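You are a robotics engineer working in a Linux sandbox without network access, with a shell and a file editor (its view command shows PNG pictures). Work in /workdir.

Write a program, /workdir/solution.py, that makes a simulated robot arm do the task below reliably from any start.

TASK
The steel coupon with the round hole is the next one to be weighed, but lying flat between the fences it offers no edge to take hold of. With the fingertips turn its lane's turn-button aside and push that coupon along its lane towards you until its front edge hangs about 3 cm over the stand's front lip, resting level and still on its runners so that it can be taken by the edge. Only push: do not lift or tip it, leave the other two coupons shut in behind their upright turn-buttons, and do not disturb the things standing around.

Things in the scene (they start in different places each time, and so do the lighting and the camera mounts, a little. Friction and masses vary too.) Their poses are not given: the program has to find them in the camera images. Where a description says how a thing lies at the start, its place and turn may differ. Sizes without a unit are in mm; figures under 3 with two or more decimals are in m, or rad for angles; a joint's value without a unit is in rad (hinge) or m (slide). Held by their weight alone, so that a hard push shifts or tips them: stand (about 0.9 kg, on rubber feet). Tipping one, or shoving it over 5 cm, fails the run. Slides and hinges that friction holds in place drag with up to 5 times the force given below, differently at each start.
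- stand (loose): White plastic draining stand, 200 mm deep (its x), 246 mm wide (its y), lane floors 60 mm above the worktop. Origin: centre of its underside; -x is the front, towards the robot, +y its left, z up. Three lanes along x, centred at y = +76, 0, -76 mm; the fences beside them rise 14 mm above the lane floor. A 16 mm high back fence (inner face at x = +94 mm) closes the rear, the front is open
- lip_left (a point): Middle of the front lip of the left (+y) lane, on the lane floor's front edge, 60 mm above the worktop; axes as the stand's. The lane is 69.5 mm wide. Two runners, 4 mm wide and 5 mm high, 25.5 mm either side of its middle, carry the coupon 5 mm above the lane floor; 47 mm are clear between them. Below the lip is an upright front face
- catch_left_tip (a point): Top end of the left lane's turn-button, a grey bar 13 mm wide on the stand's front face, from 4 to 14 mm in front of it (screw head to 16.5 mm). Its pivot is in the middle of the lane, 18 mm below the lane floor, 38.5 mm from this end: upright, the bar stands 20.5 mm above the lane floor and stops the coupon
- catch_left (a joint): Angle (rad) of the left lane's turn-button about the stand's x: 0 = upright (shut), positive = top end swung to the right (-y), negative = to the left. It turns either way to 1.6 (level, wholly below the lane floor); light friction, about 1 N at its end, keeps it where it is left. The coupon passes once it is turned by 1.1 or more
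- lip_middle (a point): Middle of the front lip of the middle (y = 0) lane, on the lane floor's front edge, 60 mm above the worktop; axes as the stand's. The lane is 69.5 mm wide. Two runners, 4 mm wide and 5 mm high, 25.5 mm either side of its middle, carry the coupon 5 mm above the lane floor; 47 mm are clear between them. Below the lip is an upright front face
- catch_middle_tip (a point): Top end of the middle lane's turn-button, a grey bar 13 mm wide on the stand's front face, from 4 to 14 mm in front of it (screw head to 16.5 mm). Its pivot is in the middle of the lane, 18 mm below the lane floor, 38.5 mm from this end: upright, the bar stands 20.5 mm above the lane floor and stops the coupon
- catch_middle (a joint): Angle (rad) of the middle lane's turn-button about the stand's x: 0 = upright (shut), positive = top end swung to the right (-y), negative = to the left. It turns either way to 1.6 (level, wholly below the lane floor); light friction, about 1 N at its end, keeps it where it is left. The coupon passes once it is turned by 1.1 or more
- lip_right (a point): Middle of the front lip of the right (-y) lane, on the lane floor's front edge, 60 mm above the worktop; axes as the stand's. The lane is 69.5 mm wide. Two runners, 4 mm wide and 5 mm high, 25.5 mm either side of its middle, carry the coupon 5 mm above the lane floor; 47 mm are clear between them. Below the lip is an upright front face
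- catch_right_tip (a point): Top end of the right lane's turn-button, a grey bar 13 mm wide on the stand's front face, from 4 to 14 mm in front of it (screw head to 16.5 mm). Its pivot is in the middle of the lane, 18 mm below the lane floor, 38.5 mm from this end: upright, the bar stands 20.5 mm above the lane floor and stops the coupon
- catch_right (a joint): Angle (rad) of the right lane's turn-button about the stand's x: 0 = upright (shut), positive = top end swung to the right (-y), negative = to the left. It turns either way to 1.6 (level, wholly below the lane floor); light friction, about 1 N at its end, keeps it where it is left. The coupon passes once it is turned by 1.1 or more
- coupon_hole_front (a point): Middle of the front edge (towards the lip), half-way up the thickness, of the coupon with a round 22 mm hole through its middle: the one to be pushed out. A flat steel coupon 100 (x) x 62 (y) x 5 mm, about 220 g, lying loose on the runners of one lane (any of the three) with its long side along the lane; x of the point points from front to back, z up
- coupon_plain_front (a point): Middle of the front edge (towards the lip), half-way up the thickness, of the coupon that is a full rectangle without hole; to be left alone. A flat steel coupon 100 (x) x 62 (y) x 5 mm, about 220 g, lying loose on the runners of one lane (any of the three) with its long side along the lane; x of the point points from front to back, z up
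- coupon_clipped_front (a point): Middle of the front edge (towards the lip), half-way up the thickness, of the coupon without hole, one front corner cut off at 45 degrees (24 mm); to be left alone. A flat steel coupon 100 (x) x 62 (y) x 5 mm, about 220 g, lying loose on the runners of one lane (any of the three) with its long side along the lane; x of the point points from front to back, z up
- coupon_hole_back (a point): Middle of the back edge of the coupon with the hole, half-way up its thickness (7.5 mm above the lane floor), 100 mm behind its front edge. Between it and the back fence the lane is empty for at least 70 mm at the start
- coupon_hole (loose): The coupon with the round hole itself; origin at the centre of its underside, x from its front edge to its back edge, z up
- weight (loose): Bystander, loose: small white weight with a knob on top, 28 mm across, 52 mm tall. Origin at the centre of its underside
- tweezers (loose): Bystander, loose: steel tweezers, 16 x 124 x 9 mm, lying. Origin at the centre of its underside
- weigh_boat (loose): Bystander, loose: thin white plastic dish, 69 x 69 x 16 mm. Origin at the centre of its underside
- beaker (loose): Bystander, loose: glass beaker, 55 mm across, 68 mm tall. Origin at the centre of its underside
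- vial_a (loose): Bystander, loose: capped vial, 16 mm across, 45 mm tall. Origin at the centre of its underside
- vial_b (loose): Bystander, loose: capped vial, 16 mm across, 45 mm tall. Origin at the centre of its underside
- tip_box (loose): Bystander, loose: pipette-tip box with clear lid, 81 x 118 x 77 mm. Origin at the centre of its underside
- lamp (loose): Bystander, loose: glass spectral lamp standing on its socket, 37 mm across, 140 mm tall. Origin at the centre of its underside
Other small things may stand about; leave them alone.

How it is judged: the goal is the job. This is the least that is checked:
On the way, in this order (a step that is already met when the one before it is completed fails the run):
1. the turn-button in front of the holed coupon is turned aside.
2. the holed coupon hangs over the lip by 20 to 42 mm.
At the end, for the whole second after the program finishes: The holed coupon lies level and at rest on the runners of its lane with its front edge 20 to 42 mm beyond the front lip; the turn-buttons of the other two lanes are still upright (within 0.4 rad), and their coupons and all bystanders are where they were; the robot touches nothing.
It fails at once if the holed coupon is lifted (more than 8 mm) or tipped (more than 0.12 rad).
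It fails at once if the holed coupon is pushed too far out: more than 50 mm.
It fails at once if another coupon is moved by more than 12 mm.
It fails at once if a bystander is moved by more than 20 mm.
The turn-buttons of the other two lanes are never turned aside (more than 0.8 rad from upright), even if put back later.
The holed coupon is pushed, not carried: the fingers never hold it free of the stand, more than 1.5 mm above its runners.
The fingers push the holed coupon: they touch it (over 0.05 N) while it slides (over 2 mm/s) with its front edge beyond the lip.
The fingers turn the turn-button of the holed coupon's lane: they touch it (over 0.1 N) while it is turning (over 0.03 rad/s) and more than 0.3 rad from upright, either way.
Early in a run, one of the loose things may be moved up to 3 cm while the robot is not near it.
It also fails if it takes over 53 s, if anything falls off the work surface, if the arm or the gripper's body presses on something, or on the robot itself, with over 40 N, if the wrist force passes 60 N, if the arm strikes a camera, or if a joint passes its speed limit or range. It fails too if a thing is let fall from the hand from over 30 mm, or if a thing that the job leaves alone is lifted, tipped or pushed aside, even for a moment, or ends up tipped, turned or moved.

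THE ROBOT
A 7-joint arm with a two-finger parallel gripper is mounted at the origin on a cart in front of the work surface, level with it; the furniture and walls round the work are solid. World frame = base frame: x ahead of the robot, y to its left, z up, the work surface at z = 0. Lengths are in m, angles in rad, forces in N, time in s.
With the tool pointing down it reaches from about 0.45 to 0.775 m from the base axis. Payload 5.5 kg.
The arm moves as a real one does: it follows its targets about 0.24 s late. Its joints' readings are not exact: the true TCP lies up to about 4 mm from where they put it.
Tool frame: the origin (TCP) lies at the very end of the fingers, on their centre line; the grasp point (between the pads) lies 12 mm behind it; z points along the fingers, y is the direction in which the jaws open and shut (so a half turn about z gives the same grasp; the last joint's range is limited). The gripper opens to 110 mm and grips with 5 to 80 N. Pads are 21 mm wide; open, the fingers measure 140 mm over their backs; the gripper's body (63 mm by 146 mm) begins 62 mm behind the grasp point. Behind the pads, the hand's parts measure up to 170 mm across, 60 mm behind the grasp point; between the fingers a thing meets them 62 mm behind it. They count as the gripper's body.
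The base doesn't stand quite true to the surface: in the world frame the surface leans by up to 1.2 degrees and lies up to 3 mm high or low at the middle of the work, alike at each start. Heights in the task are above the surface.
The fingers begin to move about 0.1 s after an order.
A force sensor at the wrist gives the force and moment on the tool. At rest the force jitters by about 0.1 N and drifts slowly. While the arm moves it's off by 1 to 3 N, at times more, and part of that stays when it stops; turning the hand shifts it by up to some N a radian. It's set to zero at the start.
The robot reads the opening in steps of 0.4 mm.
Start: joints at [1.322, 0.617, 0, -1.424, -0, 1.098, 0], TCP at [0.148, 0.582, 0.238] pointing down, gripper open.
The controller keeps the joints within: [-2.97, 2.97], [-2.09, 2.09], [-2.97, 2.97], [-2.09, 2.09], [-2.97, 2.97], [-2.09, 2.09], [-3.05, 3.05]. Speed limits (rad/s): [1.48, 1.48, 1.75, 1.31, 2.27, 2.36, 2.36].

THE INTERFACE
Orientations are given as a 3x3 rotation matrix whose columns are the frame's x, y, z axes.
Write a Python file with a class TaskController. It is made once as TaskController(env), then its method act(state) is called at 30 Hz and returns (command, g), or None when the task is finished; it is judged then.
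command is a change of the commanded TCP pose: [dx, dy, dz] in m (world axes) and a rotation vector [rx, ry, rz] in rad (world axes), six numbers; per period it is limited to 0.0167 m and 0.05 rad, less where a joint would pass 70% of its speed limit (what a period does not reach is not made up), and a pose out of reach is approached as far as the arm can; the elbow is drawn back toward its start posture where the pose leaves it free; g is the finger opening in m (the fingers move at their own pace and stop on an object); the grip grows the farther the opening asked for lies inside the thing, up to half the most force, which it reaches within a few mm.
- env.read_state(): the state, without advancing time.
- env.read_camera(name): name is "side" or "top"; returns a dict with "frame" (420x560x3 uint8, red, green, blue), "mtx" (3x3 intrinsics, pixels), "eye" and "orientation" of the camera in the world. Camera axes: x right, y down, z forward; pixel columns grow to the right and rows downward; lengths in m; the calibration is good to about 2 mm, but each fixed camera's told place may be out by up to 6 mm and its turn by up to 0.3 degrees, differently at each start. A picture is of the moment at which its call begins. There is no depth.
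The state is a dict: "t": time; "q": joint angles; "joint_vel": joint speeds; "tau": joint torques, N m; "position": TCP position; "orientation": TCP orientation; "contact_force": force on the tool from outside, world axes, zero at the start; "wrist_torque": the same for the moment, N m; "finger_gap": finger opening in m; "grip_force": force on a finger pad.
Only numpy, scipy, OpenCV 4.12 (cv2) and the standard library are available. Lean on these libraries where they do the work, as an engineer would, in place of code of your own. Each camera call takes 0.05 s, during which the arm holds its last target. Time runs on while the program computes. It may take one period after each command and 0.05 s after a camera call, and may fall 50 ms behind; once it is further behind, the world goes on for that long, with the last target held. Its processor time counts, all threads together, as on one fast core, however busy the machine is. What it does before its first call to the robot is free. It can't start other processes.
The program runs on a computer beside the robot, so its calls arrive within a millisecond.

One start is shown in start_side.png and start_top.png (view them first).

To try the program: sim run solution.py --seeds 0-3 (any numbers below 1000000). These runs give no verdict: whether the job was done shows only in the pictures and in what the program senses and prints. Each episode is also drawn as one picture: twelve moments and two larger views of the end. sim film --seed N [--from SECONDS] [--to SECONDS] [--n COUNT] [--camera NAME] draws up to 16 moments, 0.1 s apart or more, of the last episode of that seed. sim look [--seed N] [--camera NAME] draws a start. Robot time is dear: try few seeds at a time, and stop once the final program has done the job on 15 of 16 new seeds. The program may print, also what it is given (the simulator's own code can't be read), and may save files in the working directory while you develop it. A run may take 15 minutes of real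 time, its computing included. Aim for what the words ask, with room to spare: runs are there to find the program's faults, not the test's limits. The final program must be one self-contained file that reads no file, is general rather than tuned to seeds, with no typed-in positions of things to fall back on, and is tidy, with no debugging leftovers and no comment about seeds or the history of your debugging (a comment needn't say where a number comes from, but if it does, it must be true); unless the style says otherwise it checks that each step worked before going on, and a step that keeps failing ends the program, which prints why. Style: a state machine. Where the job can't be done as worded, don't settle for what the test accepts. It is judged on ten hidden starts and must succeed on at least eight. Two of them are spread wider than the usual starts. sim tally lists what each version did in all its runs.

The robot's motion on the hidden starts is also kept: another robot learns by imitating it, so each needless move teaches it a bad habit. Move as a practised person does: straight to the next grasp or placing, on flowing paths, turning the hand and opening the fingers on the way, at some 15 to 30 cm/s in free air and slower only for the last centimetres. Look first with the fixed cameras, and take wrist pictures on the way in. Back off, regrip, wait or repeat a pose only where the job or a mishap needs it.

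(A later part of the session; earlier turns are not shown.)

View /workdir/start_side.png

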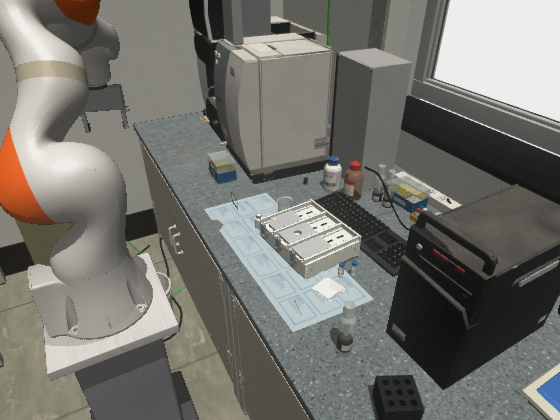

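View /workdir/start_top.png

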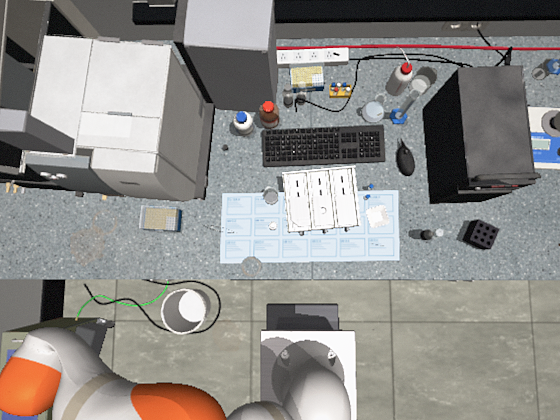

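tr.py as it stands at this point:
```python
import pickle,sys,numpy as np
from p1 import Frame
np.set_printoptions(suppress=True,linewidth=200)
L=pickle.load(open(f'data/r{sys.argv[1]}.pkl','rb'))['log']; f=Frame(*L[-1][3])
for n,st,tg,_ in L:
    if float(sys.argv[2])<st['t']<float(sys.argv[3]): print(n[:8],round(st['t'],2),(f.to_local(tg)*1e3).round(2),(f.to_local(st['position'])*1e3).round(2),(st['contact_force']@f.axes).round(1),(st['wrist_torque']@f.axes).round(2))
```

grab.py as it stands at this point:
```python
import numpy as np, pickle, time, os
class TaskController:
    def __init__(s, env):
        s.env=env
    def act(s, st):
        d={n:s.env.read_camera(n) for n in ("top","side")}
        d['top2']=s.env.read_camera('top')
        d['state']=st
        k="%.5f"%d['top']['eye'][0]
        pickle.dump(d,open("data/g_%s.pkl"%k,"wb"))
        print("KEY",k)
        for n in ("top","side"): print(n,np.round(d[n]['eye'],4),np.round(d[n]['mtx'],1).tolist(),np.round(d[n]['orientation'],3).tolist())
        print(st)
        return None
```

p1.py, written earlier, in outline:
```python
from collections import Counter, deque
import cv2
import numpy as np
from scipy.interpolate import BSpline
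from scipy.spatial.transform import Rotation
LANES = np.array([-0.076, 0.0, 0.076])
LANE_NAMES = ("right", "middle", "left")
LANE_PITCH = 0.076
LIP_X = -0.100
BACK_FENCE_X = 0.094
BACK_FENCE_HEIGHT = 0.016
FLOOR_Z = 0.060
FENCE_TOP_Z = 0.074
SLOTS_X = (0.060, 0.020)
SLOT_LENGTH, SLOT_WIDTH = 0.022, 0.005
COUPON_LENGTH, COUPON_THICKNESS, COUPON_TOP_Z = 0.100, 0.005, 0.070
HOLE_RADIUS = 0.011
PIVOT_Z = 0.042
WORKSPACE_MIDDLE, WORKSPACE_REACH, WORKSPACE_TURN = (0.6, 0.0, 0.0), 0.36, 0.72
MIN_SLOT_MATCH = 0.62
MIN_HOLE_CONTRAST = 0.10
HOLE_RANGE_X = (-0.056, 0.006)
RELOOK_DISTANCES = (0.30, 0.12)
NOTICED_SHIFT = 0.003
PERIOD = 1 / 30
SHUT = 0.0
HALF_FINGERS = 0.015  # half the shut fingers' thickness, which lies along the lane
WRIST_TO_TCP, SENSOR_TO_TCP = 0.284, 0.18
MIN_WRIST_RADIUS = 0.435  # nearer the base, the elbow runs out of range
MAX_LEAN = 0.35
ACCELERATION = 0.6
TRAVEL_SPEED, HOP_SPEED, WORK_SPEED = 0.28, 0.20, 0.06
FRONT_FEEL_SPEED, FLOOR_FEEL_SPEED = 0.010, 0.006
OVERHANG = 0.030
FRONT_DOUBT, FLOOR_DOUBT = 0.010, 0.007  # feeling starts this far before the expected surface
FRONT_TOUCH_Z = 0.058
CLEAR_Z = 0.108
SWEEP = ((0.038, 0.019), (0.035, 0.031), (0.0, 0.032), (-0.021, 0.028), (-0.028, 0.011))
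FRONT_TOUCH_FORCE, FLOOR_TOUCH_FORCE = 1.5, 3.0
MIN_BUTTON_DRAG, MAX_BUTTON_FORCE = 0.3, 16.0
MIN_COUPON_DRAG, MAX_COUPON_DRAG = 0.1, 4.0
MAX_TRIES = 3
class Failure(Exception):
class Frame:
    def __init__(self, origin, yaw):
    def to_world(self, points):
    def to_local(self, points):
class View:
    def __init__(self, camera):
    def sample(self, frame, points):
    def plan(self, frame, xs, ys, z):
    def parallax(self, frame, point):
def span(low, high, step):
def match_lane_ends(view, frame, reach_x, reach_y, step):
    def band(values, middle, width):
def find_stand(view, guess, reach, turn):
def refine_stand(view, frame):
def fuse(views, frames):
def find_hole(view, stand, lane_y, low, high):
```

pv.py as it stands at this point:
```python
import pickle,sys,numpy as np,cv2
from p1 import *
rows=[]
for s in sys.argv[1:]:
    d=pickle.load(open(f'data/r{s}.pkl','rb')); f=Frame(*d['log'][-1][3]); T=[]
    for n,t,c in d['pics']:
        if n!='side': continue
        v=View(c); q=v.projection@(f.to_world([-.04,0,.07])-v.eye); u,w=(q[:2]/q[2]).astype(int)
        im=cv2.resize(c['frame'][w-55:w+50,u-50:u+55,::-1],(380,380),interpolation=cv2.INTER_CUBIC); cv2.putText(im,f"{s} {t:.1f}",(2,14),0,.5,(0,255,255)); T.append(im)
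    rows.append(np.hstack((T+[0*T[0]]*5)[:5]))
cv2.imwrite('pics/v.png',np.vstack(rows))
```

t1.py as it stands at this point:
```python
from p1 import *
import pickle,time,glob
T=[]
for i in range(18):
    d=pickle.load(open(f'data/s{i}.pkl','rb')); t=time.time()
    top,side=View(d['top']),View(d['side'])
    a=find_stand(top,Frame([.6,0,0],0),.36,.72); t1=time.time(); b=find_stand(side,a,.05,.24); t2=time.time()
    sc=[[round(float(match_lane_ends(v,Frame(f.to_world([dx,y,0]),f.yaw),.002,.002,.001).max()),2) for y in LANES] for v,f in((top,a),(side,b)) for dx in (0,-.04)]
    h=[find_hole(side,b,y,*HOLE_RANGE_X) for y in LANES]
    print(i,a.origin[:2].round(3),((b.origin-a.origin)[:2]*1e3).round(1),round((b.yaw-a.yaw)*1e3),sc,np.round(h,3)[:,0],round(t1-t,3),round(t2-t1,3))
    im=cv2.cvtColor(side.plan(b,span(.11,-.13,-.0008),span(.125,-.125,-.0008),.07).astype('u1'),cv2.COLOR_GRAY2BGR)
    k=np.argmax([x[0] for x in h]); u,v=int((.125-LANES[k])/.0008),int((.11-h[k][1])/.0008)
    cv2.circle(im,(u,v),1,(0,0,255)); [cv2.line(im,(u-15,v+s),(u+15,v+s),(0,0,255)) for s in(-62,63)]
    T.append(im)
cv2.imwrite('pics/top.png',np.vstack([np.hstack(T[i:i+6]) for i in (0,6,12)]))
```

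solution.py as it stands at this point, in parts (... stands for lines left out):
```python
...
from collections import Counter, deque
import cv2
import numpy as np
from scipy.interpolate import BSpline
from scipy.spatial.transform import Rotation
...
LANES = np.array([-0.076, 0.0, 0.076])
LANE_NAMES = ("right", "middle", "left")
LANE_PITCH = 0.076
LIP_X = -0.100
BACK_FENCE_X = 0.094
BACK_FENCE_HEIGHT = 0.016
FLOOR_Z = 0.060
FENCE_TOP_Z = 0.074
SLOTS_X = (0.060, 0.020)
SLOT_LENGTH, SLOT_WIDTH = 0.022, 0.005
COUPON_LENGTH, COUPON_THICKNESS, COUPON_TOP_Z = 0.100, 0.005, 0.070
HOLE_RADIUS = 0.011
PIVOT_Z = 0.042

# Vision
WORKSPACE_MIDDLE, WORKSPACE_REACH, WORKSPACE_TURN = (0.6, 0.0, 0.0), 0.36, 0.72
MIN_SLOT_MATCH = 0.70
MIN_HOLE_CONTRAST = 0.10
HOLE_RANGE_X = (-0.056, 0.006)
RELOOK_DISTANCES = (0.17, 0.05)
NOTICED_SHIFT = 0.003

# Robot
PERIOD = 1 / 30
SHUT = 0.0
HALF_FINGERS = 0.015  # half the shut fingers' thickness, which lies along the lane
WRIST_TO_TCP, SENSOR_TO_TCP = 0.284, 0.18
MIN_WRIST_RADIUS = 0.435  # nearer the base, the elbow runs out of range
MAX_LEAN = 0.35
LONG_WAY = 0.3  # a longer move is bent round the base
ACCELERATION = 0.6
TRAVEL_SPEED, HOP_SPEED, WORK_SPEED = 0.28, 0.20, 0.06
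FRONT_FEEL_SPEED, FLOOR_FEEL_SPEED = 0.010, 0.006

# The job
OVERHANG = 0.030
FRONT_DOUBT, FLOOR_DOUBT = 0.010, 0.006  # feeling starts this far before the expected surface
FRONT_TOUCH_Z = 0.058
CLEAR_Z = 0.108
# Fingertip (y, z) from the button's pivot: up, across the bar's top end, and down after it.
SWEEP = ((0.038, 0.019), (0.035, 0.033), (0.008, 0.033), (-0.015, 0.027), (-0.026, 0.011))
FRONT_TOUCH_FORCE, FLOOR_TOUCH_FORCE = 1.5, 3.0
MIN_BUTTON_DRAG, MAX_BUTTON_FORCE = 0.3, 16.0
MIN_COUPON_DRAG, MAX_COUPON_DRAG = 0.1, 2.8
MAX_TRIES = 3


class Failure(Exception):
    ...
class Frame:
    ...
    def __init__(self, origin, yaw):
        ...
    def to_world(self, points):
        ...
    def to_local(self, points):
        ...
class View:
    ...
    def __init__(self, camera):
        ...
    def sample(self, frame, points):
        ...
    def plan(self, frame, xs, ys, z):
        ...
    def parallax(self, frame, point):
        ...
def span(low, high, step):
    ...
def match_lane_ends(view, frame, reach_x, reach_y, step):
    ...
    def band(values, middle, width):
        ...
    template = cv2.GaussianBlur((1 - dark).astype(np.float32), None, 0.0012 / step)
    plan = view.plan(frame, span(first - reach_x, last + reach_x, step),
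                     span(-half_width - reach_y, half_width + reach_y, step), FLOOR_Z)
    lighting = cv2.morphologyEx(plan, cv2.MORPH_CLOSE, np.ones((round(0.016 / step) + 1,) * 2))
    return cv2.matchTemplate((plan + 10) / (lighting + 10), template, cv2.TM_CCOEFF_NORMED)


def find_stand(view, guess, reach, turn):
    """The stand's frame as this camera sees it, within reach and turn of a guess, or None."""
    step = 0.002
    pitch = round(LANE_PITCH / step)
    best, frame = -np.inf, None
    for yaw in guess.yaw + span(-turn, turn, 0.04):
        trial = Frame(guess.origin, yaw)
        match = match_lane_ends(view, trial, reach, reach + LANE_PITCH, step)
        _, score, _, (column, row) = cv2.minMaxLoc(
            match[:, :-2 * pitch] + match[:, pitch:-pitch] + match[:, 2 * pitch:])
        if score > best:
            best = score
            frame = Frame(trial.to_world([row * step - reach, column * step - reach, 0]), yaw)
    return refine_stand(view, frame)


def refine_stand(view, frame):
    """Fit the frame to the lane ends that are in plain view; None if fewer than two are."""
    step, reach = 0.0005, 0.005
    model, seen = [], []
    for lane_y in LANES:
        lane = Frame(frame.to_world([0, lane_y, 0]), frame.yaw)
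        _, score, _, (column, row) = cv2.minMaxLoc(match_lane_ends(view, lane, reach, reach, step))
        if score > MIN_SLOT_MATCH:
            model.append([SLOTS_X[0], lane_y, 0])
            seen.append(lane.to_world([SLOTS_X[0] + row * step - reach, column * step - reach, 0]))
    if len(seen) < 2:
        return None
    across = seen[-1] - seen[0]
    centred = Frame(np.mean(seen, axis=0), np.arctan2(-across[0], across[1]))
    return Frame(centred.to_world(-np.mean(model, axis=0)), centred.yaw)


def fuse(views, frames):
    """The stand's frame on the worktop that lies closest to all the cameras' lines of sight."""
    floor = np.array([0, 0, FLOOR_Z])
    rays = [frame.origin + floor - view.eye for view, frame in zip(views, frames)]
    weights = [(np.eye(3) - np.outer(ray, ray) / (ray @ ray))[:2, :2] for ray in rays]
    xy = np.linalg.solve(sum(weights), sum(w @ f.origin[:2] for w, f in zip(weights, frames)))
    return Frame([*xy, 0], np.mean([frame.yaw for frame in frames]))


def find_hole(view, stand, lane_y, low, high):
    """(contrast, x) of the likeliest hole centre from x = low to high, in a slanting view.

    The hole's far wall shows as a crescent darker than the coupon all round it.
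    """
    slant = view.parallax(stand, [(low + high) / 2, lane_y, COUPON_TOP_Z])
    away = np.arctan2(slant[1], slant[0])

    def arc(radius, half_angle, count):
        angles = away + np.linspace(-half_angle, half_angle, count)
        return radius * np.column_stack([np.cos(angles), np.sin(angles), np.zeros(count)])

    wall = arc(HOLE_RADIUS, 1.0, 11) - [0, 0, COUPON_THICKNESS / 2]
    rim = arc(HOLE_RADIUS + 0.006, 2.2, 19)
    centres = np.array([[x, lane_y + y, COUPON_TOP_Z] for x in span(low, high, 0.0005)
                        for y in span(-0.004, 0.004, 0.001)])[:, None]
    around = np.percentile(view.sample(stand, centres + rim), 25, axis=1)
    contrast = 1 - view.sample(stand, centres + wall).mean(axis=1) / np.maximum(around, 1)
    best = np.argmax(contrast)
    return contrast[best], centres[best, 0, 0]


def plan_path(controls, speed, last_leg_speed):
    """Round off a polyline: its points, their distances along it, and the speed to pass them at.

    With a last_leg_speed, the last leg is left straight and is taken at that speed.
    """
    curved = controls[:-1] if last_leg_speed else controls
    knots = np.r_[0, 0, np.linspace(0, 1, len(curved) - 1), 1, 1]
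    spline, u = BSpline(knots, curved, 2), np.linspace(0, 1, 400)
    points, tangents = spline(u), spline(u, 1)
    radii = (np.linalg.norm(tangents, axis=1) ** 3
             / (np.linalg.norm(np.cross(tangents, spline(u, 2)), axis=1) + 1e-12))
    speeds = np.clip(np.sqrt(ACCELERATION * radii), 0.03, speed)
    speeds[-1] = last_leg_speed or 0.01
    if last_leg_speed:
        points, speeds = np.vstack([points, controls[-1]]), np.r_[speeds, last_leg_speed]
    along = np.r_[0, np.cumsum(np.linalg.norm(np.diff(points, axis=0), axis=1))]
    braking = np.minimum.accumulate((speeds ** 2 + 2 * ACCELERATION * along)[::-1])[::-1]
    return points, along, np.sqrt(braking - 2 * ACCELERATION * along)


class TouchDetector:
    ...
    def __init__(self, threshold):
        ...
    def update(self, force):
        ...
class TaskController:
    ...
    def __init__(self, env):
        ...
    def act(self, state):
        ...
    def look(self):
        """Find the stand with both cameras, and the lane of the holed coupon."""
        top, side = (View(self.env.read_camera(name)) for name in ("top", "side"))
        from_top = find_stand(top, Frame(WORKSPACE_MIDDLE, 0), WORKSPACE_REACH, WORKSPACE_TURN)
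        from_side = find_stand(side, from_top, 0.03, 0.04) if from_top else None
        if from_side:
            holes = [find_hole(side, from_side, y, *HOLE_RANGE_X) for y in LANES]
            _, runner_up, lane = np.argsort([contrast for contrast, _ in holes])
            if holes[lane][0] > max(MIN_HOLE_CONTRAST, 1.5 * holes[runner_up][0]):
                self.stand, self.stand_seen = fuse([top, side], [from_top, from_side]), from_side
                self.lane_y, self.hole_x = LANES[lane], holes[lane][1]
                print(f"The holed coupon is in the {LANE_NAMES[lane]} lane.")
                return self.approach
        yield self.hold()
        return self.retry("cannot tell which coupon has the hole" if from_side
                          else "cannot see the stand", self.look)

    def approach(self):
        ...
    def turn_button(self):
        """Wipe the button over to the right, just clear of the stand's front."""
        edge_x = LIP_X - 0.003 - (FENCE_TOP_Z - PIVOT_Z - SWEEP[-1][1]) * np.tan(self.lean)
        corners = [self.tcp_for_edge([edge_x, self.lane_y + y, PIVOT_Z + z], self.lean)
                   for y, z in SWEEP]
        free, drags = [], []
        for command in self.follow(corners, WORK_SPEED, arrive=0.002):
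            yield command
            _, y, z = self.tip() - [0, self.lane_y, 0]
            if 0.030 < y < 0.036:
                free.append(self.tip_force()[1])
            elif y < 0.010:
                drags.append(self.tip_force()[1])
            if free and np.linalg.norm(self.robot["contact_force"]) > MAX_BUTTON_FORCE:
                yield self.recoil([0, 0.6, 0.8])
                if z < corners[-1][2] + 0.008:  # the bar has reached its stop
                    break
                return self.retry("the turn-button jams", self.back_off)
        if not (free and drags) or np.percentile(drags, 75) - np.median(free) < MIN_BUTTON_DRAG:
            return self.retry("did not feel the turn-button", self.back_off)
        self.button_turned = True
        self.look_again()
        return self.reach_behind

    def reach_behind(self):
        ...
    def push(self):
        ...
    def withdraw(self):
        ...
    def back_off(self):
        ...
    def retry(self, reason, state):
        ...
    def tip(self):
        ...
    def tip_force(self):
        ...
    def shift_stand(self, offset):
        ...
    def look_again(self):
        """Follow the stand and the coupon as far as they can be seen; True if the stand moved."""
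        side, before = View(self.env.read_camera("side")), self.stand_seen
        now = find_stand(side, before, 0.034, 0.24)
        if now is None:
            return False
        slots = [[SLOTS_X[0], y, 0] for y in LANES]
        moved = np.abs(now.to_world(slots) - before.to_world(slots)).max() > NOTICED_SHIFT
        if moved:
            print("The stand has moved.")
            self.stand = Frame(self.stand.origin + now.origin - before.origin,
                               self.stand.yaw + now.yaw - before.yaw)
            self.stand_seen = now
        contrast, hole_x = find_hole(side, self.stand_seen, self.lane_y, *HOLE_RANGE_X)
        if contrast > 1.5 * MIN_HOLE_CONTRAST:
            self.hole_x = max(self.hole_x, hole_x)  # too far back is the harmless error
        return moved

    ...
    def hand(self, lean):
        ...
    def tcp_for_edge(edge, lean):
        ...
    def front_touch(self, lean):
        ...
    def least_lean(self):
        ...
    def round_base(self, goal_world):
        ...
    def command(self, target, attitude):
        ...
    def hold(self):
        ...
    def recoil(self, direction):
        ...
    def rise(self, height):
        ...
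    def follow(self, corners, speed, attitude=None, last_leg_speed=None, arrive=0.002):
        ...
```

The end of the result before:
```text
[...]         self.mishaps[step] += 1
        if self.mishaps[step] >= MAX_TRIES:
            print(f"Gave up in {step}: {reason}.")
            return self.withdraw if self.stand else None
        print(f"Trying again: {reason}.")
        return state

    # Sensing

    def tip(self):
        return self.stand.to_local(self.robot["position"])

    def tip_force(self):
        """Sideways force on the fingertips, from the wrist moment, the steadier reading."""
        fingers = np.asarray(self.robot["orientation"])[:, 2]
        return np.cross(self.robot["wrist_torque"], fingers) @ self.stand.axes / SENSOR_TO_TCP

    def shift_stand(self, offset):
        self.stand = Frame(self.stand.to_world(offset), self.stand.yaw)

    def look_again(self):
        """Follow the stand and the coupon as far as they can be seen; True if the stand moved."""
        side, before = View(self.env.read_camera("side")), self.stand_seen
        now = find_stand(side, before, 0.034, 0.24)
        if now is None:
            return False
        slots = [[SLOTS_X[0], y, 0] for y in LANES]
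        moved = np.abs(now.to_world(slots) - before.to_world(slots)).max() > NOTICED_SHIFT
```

```bash
cd /workdir; cat > t4.py <<'E'
from solution import *
import pickle
d=pickle.load(open('data/r20.pkl','rb')); ct,cs=d['pics'][0][2],d['pics'][1][2]
top,side=View(ct),View(cs)
a=find_stand(top,Frame([.6,0,0],0),.36,.72); b=find_stand(side,a,.03,.04)
print(a.origin,a.yaw,b.origin,b.yaw,[find_hole(side,b,y,*HOLE_RANGE_X) for y in LANES])
T=[cv2.cvtColor(v.plan(f,span(.11,-.13,-.0004),span(.125,-.125,-.0004),.07).astype('u1'),cv2.COLOR_GRAY2BGR) for v,f in((top,a),(side,b))]
u=side.projection@(b.to_world([0,0,.06])-side.eye); u,w=(u[:2]/u[2]).astype(int)
T.append(cv2.resize(cs['frame'][w-55:w+55,u-55:u+55,::-1],(601,601),interpolation=cv2.INTER_NEAREST))
cv2.imwrite('pics/v.png',np.hstack(T))
E
python3 t4.py; python3 tr.py 19 4 8 | grep turn_but | awk 'NR%2'
```

View /workdir/pics/v.png

```text
[0.54504774 0.04450378 0.        ] -0.0767213232237475 [0.54624253 0.04480782 0.        ] -0.08330017567676454 [(np.float32(0.0878132), np.float64(-0.0415)), (np.float32(0.00634259), np.float64(-0.011500000000000003)), (np.float32(0.0035845637), np.float64(-0.009000000000000001))]
turn_but 4.91 [-120.34  113.99   60.22] [-117.11  114.02   59.79] [-5.7 -0.3  0.9] [-0.03  0.74 -0.02]
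turn_but 4.97 [-120.75  113.74   63.01] [-116.94  114.05   59.76] [-3.1  0.6  1. ] [ 0.08  0.42 -0.03]
turn_but 5.04 [-120.97  113.08   66.95] [-117.66  114.01   59.92] [-0.1  0.2 -0.9] [-0.   -0.25  0.01]
turn_but 5.11 [-121.01  112.2    70.84] [-118.66  113.89   60.8 ] [-0.3  0.3 -0.7] [ 0.   -0.24  0.  ]
turn_but 5.17 [-121.01  109.81   73.99] [-119.46  113.69   62.62] [-0.2  0.1 -0.6] [ 0.01 -0.24  0.  ]
turn_but 5.24 [-121.01  106.24   75.74] [-120.08  113.22   65.2 ] [-0.4  0.6 -0.3] [ 0.   -0.24 -0.01]
turn_but 5.31 [-121.01  102.33   76.55] [-120.43  112.22   68.08] [-0.3  0.8  0.2] [ 0.02 -0.23 -0.01]
turn_but 5.38 [-121.01   98.34   76.81] [-120.63  110.42   70.76] [-0.3  0.1  0.3] [ 0.01 -0.23 -0.  ]
turn_but 5.44 [-121.01   94.34   76.77] [-120.74  107.87   72.89] [-0.3  0.6  0.2] [ 0.01 -0.23  0.01]
turn_but 5.51 [-121.01   90.34   76.59] [-120.81  104.77   74.4 ] [-0.4  0.1 -0.2] [ 0.01 -0.22  0.01]
turn_but 5.58 [-121.01   86.35   76.27] [-120.86  101.32   75.36] [-0.3  0.6 -0.1] [-0.01 -0.23 -0.01]
turn_but 5.64 [-121.01   82.38   75.79] [-120.88   97.64   75.9 ] [-0.8  0.2 -0.1] [-0.01 -0.24  0.  ]
turn_but 5.71 [-121.01   78.44   75.14] [-120.9    93.83   76.11] [ 0.2  0.3 -0.2] [-0.01 -0.24 -0.02]
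turn_but 5.78 [-121.01   74.52   74.31] [-120.91   89.95   76.07] [-0.6  2.4  0.1] [ 0.53 -0.22 -0.05]
turn_but 5.84 [-121.01   70.67   73.25] [-120.91   86.17   75.84] [-0.4  3.9  4.6] [ 0.64 -0.1  -0.08]
turn_but 5.91 [-121.01   67.02   71.63] [-120.86   82.26   75.43] [-1.2  4.   7.6] [ 0.51 -0.   -0.05]
turn_but 5.97 [-121.01   63.63   69.51] [-120.83   78.32   74.82] [-1.4  2.3 11.8] [ 0.25  0.16 -0.04]
turn_but 6.04 [-121.01   60.5    67.02] [-120.81   74.37   73.93] [-1.8  0.1 15.1] [-0.21  0.35 -0.01]
turn_but 6.11 [-121.01   57.61   64.26] [-120.86   70.75   72.49] [-0.4  3.7 -0.5] [ 0.68 -0.2  -0.07]
turn_but 6.17 [-121.01   54.92   61.29] [-120.91   67.28   70.7 ] [-0.1  2.5  2.1] [ 0.39 -0.16 -0.04]
turn_but 6.24 [-121.01   52.42   58.17] [-120.89   63.92   68.63] [-0.4  1.8  3.4] [ 0.25 -0.13 -0.03]
turn_but 6.31 [-121.01   50.4    55.39] [-120.88   60.79   66.25] [-0.4  0.9  3.1] [ 0.21 -0.15 -0.02]
turn_but 6.38 [-121.01   50.     54.81] [-120.87   57.96   63.58] [0.3 2.  2.3] [ 0.41 -0.21 -0.04]
turn_but 6.44 [-121.01   50.     54.81] [-120.91   55.39   60.85] [0.1 3.3 0.8] [ 0.65 -0.29 -0.07]
turn_but 6.51 [-121.01   50.     54.81] [-120.97   53.41   58.62] [0.1 3.1 0.9] [ 0.55 -0.25 -0.05]
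turn_but 6.58 [-121.01   50.     54.81] [-121.     52.09   57.12] [-0.4  2.7  1.9] [ 0.47 -0.23 -0.05]
```

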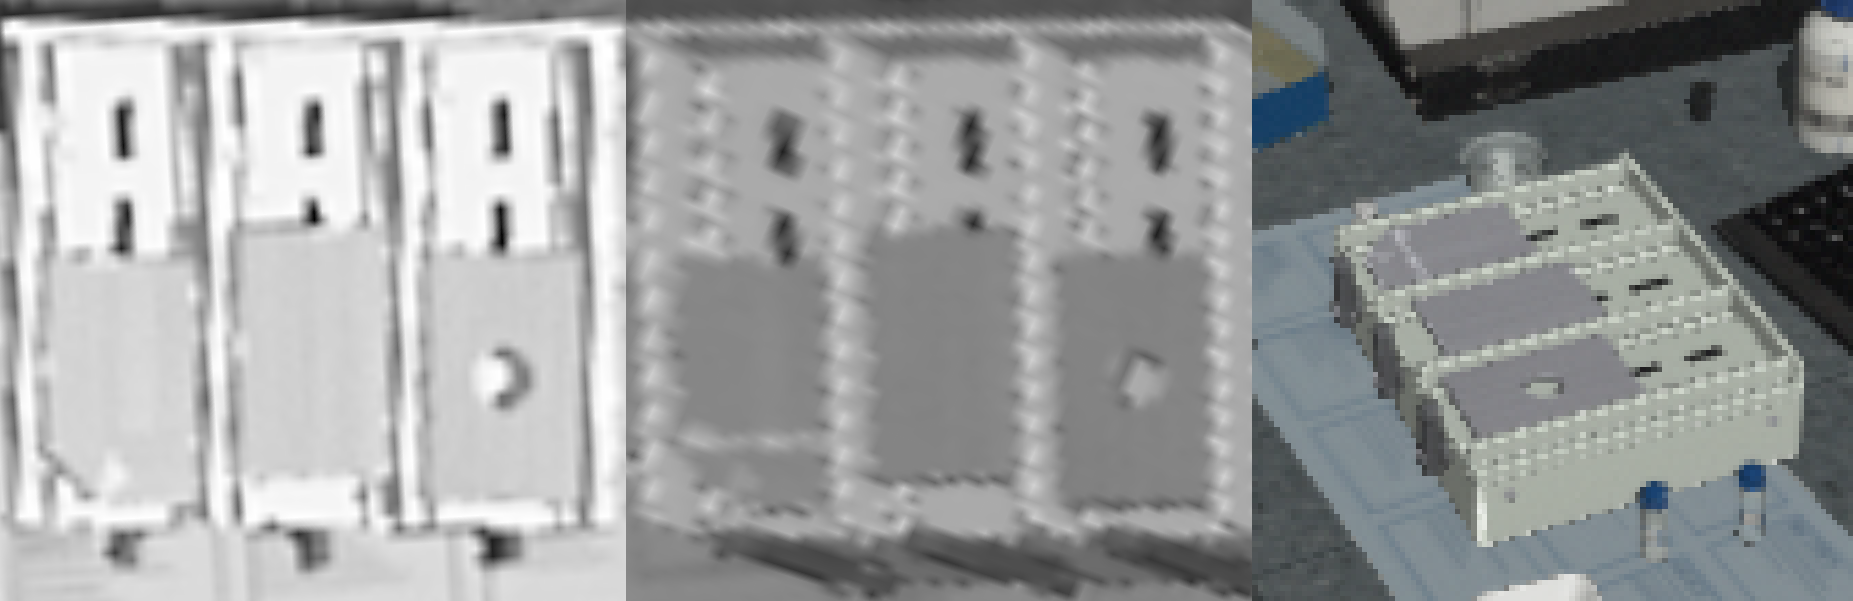

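```bash
cd /workdir; sed -i '/print(st)/d;/for n in ("top","side"): print/d' grab.py; sim run grab.py --seeds 18-57 > w.log; awk '/^seed/{s=$2+0} /KEY/{print "mv data/g_"$2".pkl data/s"s".pkl"}' w.log | sh
python3 - <<'E'
s=open('solution.py').read()
def R(a,b):
    global s
    assert s.count(a)==1,a
    s=s.replace(a,b)
a=s.index("def find_hole"); b=s.index("def plan_path")
s=s[:a]+'''def find_hole(views, frames, lane_y, range_x=HOLE_RANGE_X):
    """(contrast, x) of the likeliest hole in a lane: a disc unlike the even steel round it."""

    def circle(radius, count):
        angles = np.linspace(0, 2 * np.pi, count, endpoint=False)
        return radius * np.column_stack([np.cos(angles), np.sin(angles), np.zeros(count)])

    disc = np.vstack([circle(HOLE_RADIUS * ring / 3.5, 7 * ring) for ring in (1, 2, 3)])
    rim = circle(HOLE_RADIUS + 0.005, 28)
    centres = np.array([[x, lane_y + y, COUPON_TOP_Z] for x in span(*range_x, 0.001)
                        for y in span(-0.004, 0.004, 0.001)])[:, None]
    contrast = 0.0
    for view, frame in zip(views, frames):
        inside, around = view.sample(frame, centres + disc), view.sample(frame, centres + rim)
        steel = np.median(around, axis=1, keepdims=True)
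        excess = abs(inside - steel).mean(axis=1) - 1.5 * abs(around - steel).mean(axis=1)
        contrast += excess / (steel[:, 0] + 10) / len(views)
    best = np.argmax(contrast)
    return contrast[best], centres[best, 0, 0]


'''+s[b:]
R("""            holes = [find_hole(side, from_side, y, *HOLE_RANGE_X) for y in LANES]
""","""            views, frames = [top, side], [from_top, from_side]
            holes = [find_hole(views, frames, y) for y in LANES]
""")
R("fuse([top, side], [from_top, from_side])","fuse(views, frames)")
R("find_hole(side, self.stand_seen, self.lane_y, *HOLE_RANGE_X)","find_hole([side], [self.stand_seen], self.lane_y)")
R("(0.035, 0.033), (0.008, 0.033), (-0.015, 0.027), (-0.026, 0.011)","(0.035, 0.030), (0.002, 0.030), (-0.019, 0.026), (-0.027, 0.011)")
R("""        corners = [self.tcp_for_edge([edge_x, self.lane_y + y, PIVOT_Z + z], self.lean)
""","""        top = SWEEP[1][1] - 0.003 * self.mishaps["turn_button"]  # a new try takes the bar lower
        corners = [self.tcp_for_edge([edge_x, self.lane_y + y, PIVOT_Z + min(z, top)], self.lean)
""")
R("0.3, 16.0","0.3, 20.0")
open('solution.py','w').write(s)
E
cat > t1.py <<'E'
from solution import *
import p1,pickle,time,os
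np.set_printoptions(suppress=True)
T=[]
for i in range(58):
    if not os.path.exists(f'data/s{i}.pkl'): continue
    d=pickle.load(open(f'data/s{i}.pkl','rb'))
    top,side=View(d['top']),View(d['side'])
    a=find_stand(top,Frame([.6,0,0],0),.36,.72); b=a and find_stand(side,a,.03,.04)
    if not b: print(i,'FAIL',a); continue
    sc=[min(round(float(match_lane_ends(v,Frame(f.to_world([0,y,0]),f.yaw),.002,.002,.001).max()),2) for y in LANES) for v,f in((top,a),(side,b))]
    h=np.array([find_hole([top,side],[a,b],y) for y in LANES]); k=h[:,0].argmax(); o=np.array([p1.find_hole(side,b,y,*HOLE_RANGE_X) for y in LANES]); so=find_hole([side],[b],LANES[k])
    print(i,a.origin[:2].round(2),round(a.yaw,2),sc,k,k==o[:,0].argmax(),np.sort(h[:,0])[1:].round(3),'x',round(h[k,1]*1e3),round(o[k,1]*1e3),round(so[1]*1e3),'side %.3f old %.2f'%(so[0],o[k,0]))
    im=cv2.cvtColor(side.plan(b,span(.05,-.13,-.0013),span(.125,-.125,-.0013),.07).astype('u1'),cv2.COLOR_GRAY2BGR)
    u,v=int((.125-LANES[k])/.0013),int((.05-h[k][1])/.0013); [cv2.line(im,(u-15,v+s),(u+15,v+s),(0,0,255)) for s in(-38,39)]; T.append(im)
T+=[0*T[0]]*(-len(T)%10)
cv2.imwrite('pics/top.png',np.vstack([np.hstack(T[i:i+10]) for i in range(0,len(T),10)]))
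E
python3 t1.py
```

View /workdir/pics/top.png

```text
0 [0.55 0.02] -0.2 [0.95, 0.87] 2 True [0.003 0.199] x -34 -34 -34 side 0.270 old 0.39
1 [0.53 0.03] 0.15 [0.95, 0.87] 0 True [0.013 0.221] x -34 -37 -35 side 0.269 old 0.35
2 [0.57 0.04] -0.13 [0.94, 0.87] 2 True [0.002 0.208] x -40 -42 -41 side 0.275 old 0.38
3 [ 0.6  -0.13] 0.06 [0.91, 0.9] 2 True [0.024 0.191] x -45 -46 -46 side 0.284 old 0.43
4 [0.57 0.05] -0.07 [0.94, 0.83] 2 True [0.01  0.176] x -29 -31 -30 side 0.213 old 0.38
5 [0.55 0.05] 0.02 [0.94, 0.86] 0 True [0.005 0.19 ] x -30 -32 -31 side 0.252 old 0.45
6 [ 0.58 -0.06] -0.05 [0.95, 0.87] 1 True [0.028 0.178] x -34 -37 -36 side 0.255 old 0.39
7 [0.58 0.05] -0.14 [0.95, 0.86] 2 True [0.001 0.236] x -29 -31 -30 side 0.319 old 0.43
8 [0.56 0.11] -0.13 [0.95, 0.85] 0 True [0.003 0.181] x -30 -31 -30 side 0.240 old 0.40
9 [0.54 0.01] 0.11 [0.92, 0.85] 2 True [0.026 0.18 ] x -33 -36 -34 side 0.250 old 0.41
10 [ 0.6  -0.04] 0.12 [0.93, 0.82] 0 True [0.013 0.159] x -29 -32 -30 side 0.189 old 0.22
11 [ 0.55 -0.1 ] -0.19 [0.91, 0.8] 0 True [0.    0.234] x -34 -36 -35 side 0.312 old 0.36
12 [0.56 0.1 ] -0.13 [0.96, 0.85] 2 True [0.002 0.146] x -41 -42 -41 side 0.254 old 0.42
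13 [ 0.57 -0.09] 0.01 [0.94, 0.87] 2 True [0.003 0.16 ] x -40 -43 -41 side 0.274 old 0.44
14 [ 0.52 -0.18] -0.06 [0.92, 0.91] 2 True [0.009 0.166] x -35 -36 -36 side 0.241 old 0.29
15 [0.58 0.06] 0.12 [0.96, 0.89] 1 True [0.001 0.158] x -36 -38 -36 side 0.243 old 0.38
16 [ 0.55 -0.07] -0.06 [0.95, 0.9] 2 True [0.019 0.214] x -35 -37 -36 side 0.334 old 0.47
17 [ 0.55 -0.11] -0.15 [0.93, 0.89] 0 True [-0.001  0.176] x -42 -43 -42 side 0.240 old 0.35
18 [0.59 0.08] -0.17 [0.93, 0.84] 0 True [0.001 0.202] x -29 -31 -30 side 0.246 old 0.40
19 [ 0.54 -0.13] 0.06 [0.94, 0.9] 2 True [0.    0.174] x -47 -48 -47 side 0.248 old 0.36
20 [0.55 0.04] -0.08 [0.92, 0.84] 0 True [0.002 0.167] x -41 -42 -41 side 0.136 old 0.09
21 [0.6  0.01] -0.17 [0.93, 0.88] 0 True [0.01  0.209] x -27 -28 -27 side 0.256 old 0.41
22 [ 0.56 -0.03] 0.05 [0.94, 0.91] 1 True [0.    0.164] x -48 -50 -48 side 0.244 old 0.40
23 [ 0.55 -0.  ] -0.07 [0.94, 0.81] 2 True [0.    0.233] x -43 -45 -44 side 0.316 old 0.43
24 [ 0.58 -0.13] -0.0 [0.95, 0.91] 2 True [-0.     0.229] x -36 -38 -36 side 0.353 old 0.51
25 [ 0.56 -0.12] -0.05 [0.89, 0.83] 1 True [0.003 0.216] x -45 -47 -46 side 0.274 old 0.38
26 [ 0.57 -0.02] -0.06 [0.93, 0.88] 1 True [0.002 0.153] x -32 -33 -33 side 0.206 old 0.36
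27 [0.58 0.06] -0.06 [0.94, 0.86] 2 True [0.001 0.223] x -29 -30 -30 side 0.260 old 0.40
28 [ 0.57 -0.1 ] -0.14 [0.94, 0.88] 2 True [0.004 0.187] x -44 -46 -45 side 0.263 old 0.44
29 [ 0.56 -0.07] -0.12 [0.93, 0.88] 2 True [0.016 0.13 ] x -36 -38 -39 side 0.173 old 0.27
30 [0.53 0.07] 0.06 [0.96, 0.86] 0 True [0.002 0.164] x -38 -41 -39 side 0.189 old 0.25
31 [ 0.55 -0.15] 0.19 [0.87, 0.87] 2 True [0.005 0.268] x -30 -32 -31 side 0.375 old 0.55
32 [0.55 0.01] -0.13 [0.95, 0.88] 2 True [0.001 0.142] x -40 -42 -41 side 0.230 old 0.39
33 [0.58 0.11] -0.02 [0.94, 0.86] 2 True [0.001 0.125] x -48 -49 -48 side 0.139 old 0.22
34 [ 0.57 -0.05] -0.0 [0.94, 0.88] 2 True [-0.001  0.211] x -44 -46 -44 side 0.315 old 0.45
35 [ 0.55 -0.1 ] 0.18 [0.96, 0.9] 2 True [0.002 0.179] x -47 -48 -46 side 0.264 old 0.41
36 [ 0.55 -0.12] -0.04 [0.94, 0.89] 0 True [0.002 0.17 ] x -34 -37 -35 side 0.249 old 0.41
37 [ 0.57 -0.13] -0.2 [0.96, 0.9] 1 True [0.002 0.172] x -31 -32 -31 side 0.192 old 0.34
38 [0.55 0.03] -0.16 [0.96, 0.87] 0 True [0.001 0.201] x -30 -32 -31 side 0.278 old 0.47
39 [0.61 0.03] 0.15 [0.94, 0.85] 2 True [0.037 0.15 ] x -32 -34 -34 side 0.197 old 0.33
40 [ 0.54 -0.01] 0.04 [0.95, 0.88] 1 True [0.001 0.171] x -44 -44 -44 side 0.289 old 0.46
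41 [0.6  0.03] 0.13 [0.93, 0.83] 0 True [-0.001  0.154] x -41 -44 -42 side 0.270 old 0.41
42 [ 0.59 -0.01] 0.08 [0.94, 0.82] 2 True [0.013 0.163] x -47 -49 -49 side 0.269 old 0.45
43 [ 0.56 -0.01] 0.03 [0.96, 0.87] 0 True [0.007 0.17 ] x -37 -40 -38 side 0.251 old 0.39
44 [ 0.55 -0.02] -0.05 [0.84, 0.79] 1 True [0.    0.197] x -29 -32 -30 side 0.220 old 0.32
45 [ 0.6  -0.13] 0.04 [0.87, 0.79] 1 True [-0.001  0.211] x -45 -47 -46 side 0.244 old 0.36
46 [0.55 0.03] -0.01 [0.94, 0.84] 0 True [0.011 0.154] x -41 -42 -42 side 0.255 old 0.39
47 [0.59 0.07] -0.06 [0.94, 0.87] 2 True [0.    0.177] x -45 -46 -45 side 0.263 old 0.44
48 [0.6 0. ] -0.1 [0.94, 0.85] 2 True [0.001 0.169] x -33 -36 -35 side 0.222 old 0.38
49 [0.61 0.02] 0.14 [0.94, 0.84] 1 True [0.001 0.193] x -30 -33 -31 side 0.268 old 0.44
51 [ 0.55 -0.02] 0.04 [0.94, 0.9] 2 True [0.002 0.162] x -45 -46 -44 side 0.269 old 0.42
52 [ 0.59 -0.07] -0.2 [0.91, 0.84] 2 True [0.023 0.124] x -37 -38 -38 side 0.138 old 0.24
53 [ 0.55 -0.03] 0.08 [0.93, 0.87] 2 True [0.006 0.166] x -47 -49 -48 side 0.230 old 0.38
54 [0.56 0.06] 0.04 [0.94, 0.83] 2 True [0.023 0.152] x -47 -48 -47 side 0.244 old 0.36
55 [ 0.57 -0.16] 0.13 [0.93, 0.88] 2 True [0.001 0.182] x -37 -40 -39 side 0.275 old 0.39
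56 [ 0.61 -0.04] 0.16 [0.92, 0.77] 1 True [0.003 0.144] x -40 -42 -43 side 0.177 old 0.27
57 [ 0.57 -0.13] -0.0 [0.93, 0.88] 2 True [0.001 0.132] x -43 -44 -44 side 0.207 old 0.32
mv: cannot stat 'data/g_0.39385.pkl': No such file or directory
```

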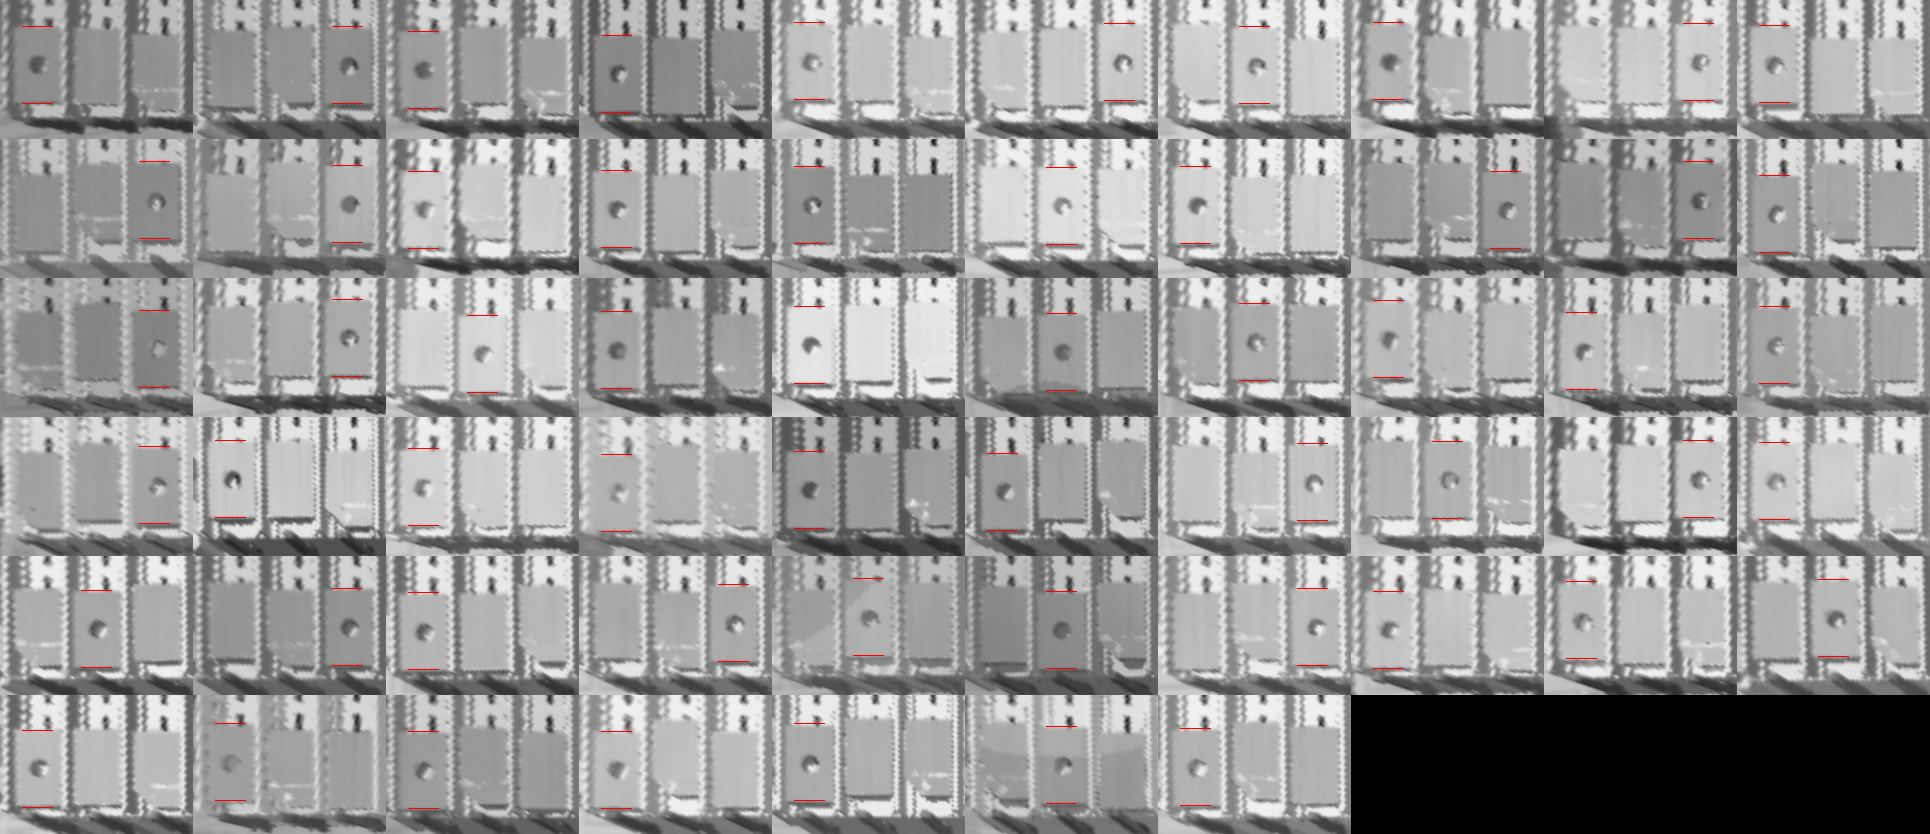

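```bash
cd /workdir; cp solution.py prev.py; python3 - <<'E'
s=open('solution.py').read()
def R(a,b):
    global s
    assert s.count(a)==1,a
    s=s.replace(a,b)
a=s.index("        inside, around ="); b=s.index("    best = np.argmax(contrast)")
s=s[:a]+'''        inside = view.sample(frame, centres + disc)
        dark, steel, light = np.percentile(view.sample(frame, centres + rim), [4, 50, 96],
                                           axis=1, keepdims=True)
        excess = abs(inside - np.clip(inside, dark, light)) / (steel + 10)
        contrast += excess.mean(axis=1) / len(views)
'''+s[b:]
R('in a lane: a disc unlike the even steel round it."""','''in a lane.

    A hole is darker or lighter than all the steel round it, which a shadow or a scratch is not.
    """''')
R("MIN_SLOT_MATCH = 0.70","MIN_SLOT_MATCH, SURE_SLOT_MATCH = 0.55, 0.70  # the stricter ones hold with the arm in the picture")
R("MIN_HOLE_CONTRAST = 0.10","MIN_HOLE_CONTRAST, SURE_HOLE_CONTRAST = 0.025, 0.09")
R("1.5 * MIN_HOLE_CONTRAST","SURE_HOLE_CONTRAST")
R("def find_stand(view, guess, reach, turn)","def find_stand(view, guess, reach, turn, min_match=MIN_SLOT_MATCH)")
R("return refine_stand(view, frame)","return refine_stand(view, frame, min_match)")
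R("def refine_stand(view, frame)","def refine_stand(view, frame, min_match)")
R("score > MIN_SLOT_MATCH","score > min_match")
R("0.034, 0.24)","0.034, 0.24, SURE_SLOT_MATCH)")
open('solution.py','w').write(s)
E
cat > t5.py <<'E'
from solution import *
import prev,pickle,os,time
rng=np.random.default_rng(0); A=[];B=[];C=[];nf=0
for i in range(58):
    if not os.path.exists(f'data/s{i}.pkl'): continue
    d=pickle.load(open(f'data/s{i}.pkl','rb')); V=[View(d['top']),View(d['side'])]
    a=find_stand(V[0],Frame([.6,0,0],0),.36,.72); b=find_stand(V[1],a,.03,.04); F=[a,b]
    p=np.array([prev.find_hole(V,F,y) for y in LANES]); k=p[:,0].argmax()
    def ev(fn):
        h=np.array([fn(V,F,y) for y in LANES]); return h[k,0],np.delete(h[:,0],k).max(),(h[k,1]-p[k,1])*1e3
    A.append(ev(find_hole)); an=rng.uniform(0,6.3); c=np.array([p[k,1],LANES[k],.07])+rng.normal(0,.005,3)*[1,1,0]; e=.05*np.array([np.cos(an),np.sin(an),0])
    for v,f in zip(V,F):
        l=np.cross(*((f.to_world([c,c+e])-v.eye)@v.projection.T)); Y,X=np.mgrid[:420,:560]; v.grey[l[0]*X+l[1]*Y+l[2]>0]*=.7
    a=find_stand(V[0],Frame([.6,0,0],0),.36,.72); b=a and find_stand(V[1],a,.03,.04); nf+=(b is None or np.linalg.norm(b.origin-F[1].origin)>.003); F=[a,b]
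    B.append(ev(find_hole)); C.append(ev(prev.find_hole))
for n,r in(('plain',A),('shadow',B),('shadow prev',C)):
    r=np.array(r); print(n,r.min(0).round(3),r.max(0).round(3),'bad',(r[:,0]<np.maximum(.025,1.5*r[:,1])).sum())
t=time.time();find_hole(V[1:],F[1:],0);print(nf,time.time()-t)
E
python3 t5.py
```

```text
plain [ 0.116  0.001 -1.   ] [0.255 0.053 1.   ] bad 0
shadow [ 3.8e-02  1.0e-03 -6.0e+00] [ 0.18   0.052 13.   ] bad 3
shadow prev [-9.0e-03 -4.0e-03 -1.3e+01] [1.42e-01 3.60e-02 5.40e+01] bad 19
0 0.002995729446411133
```

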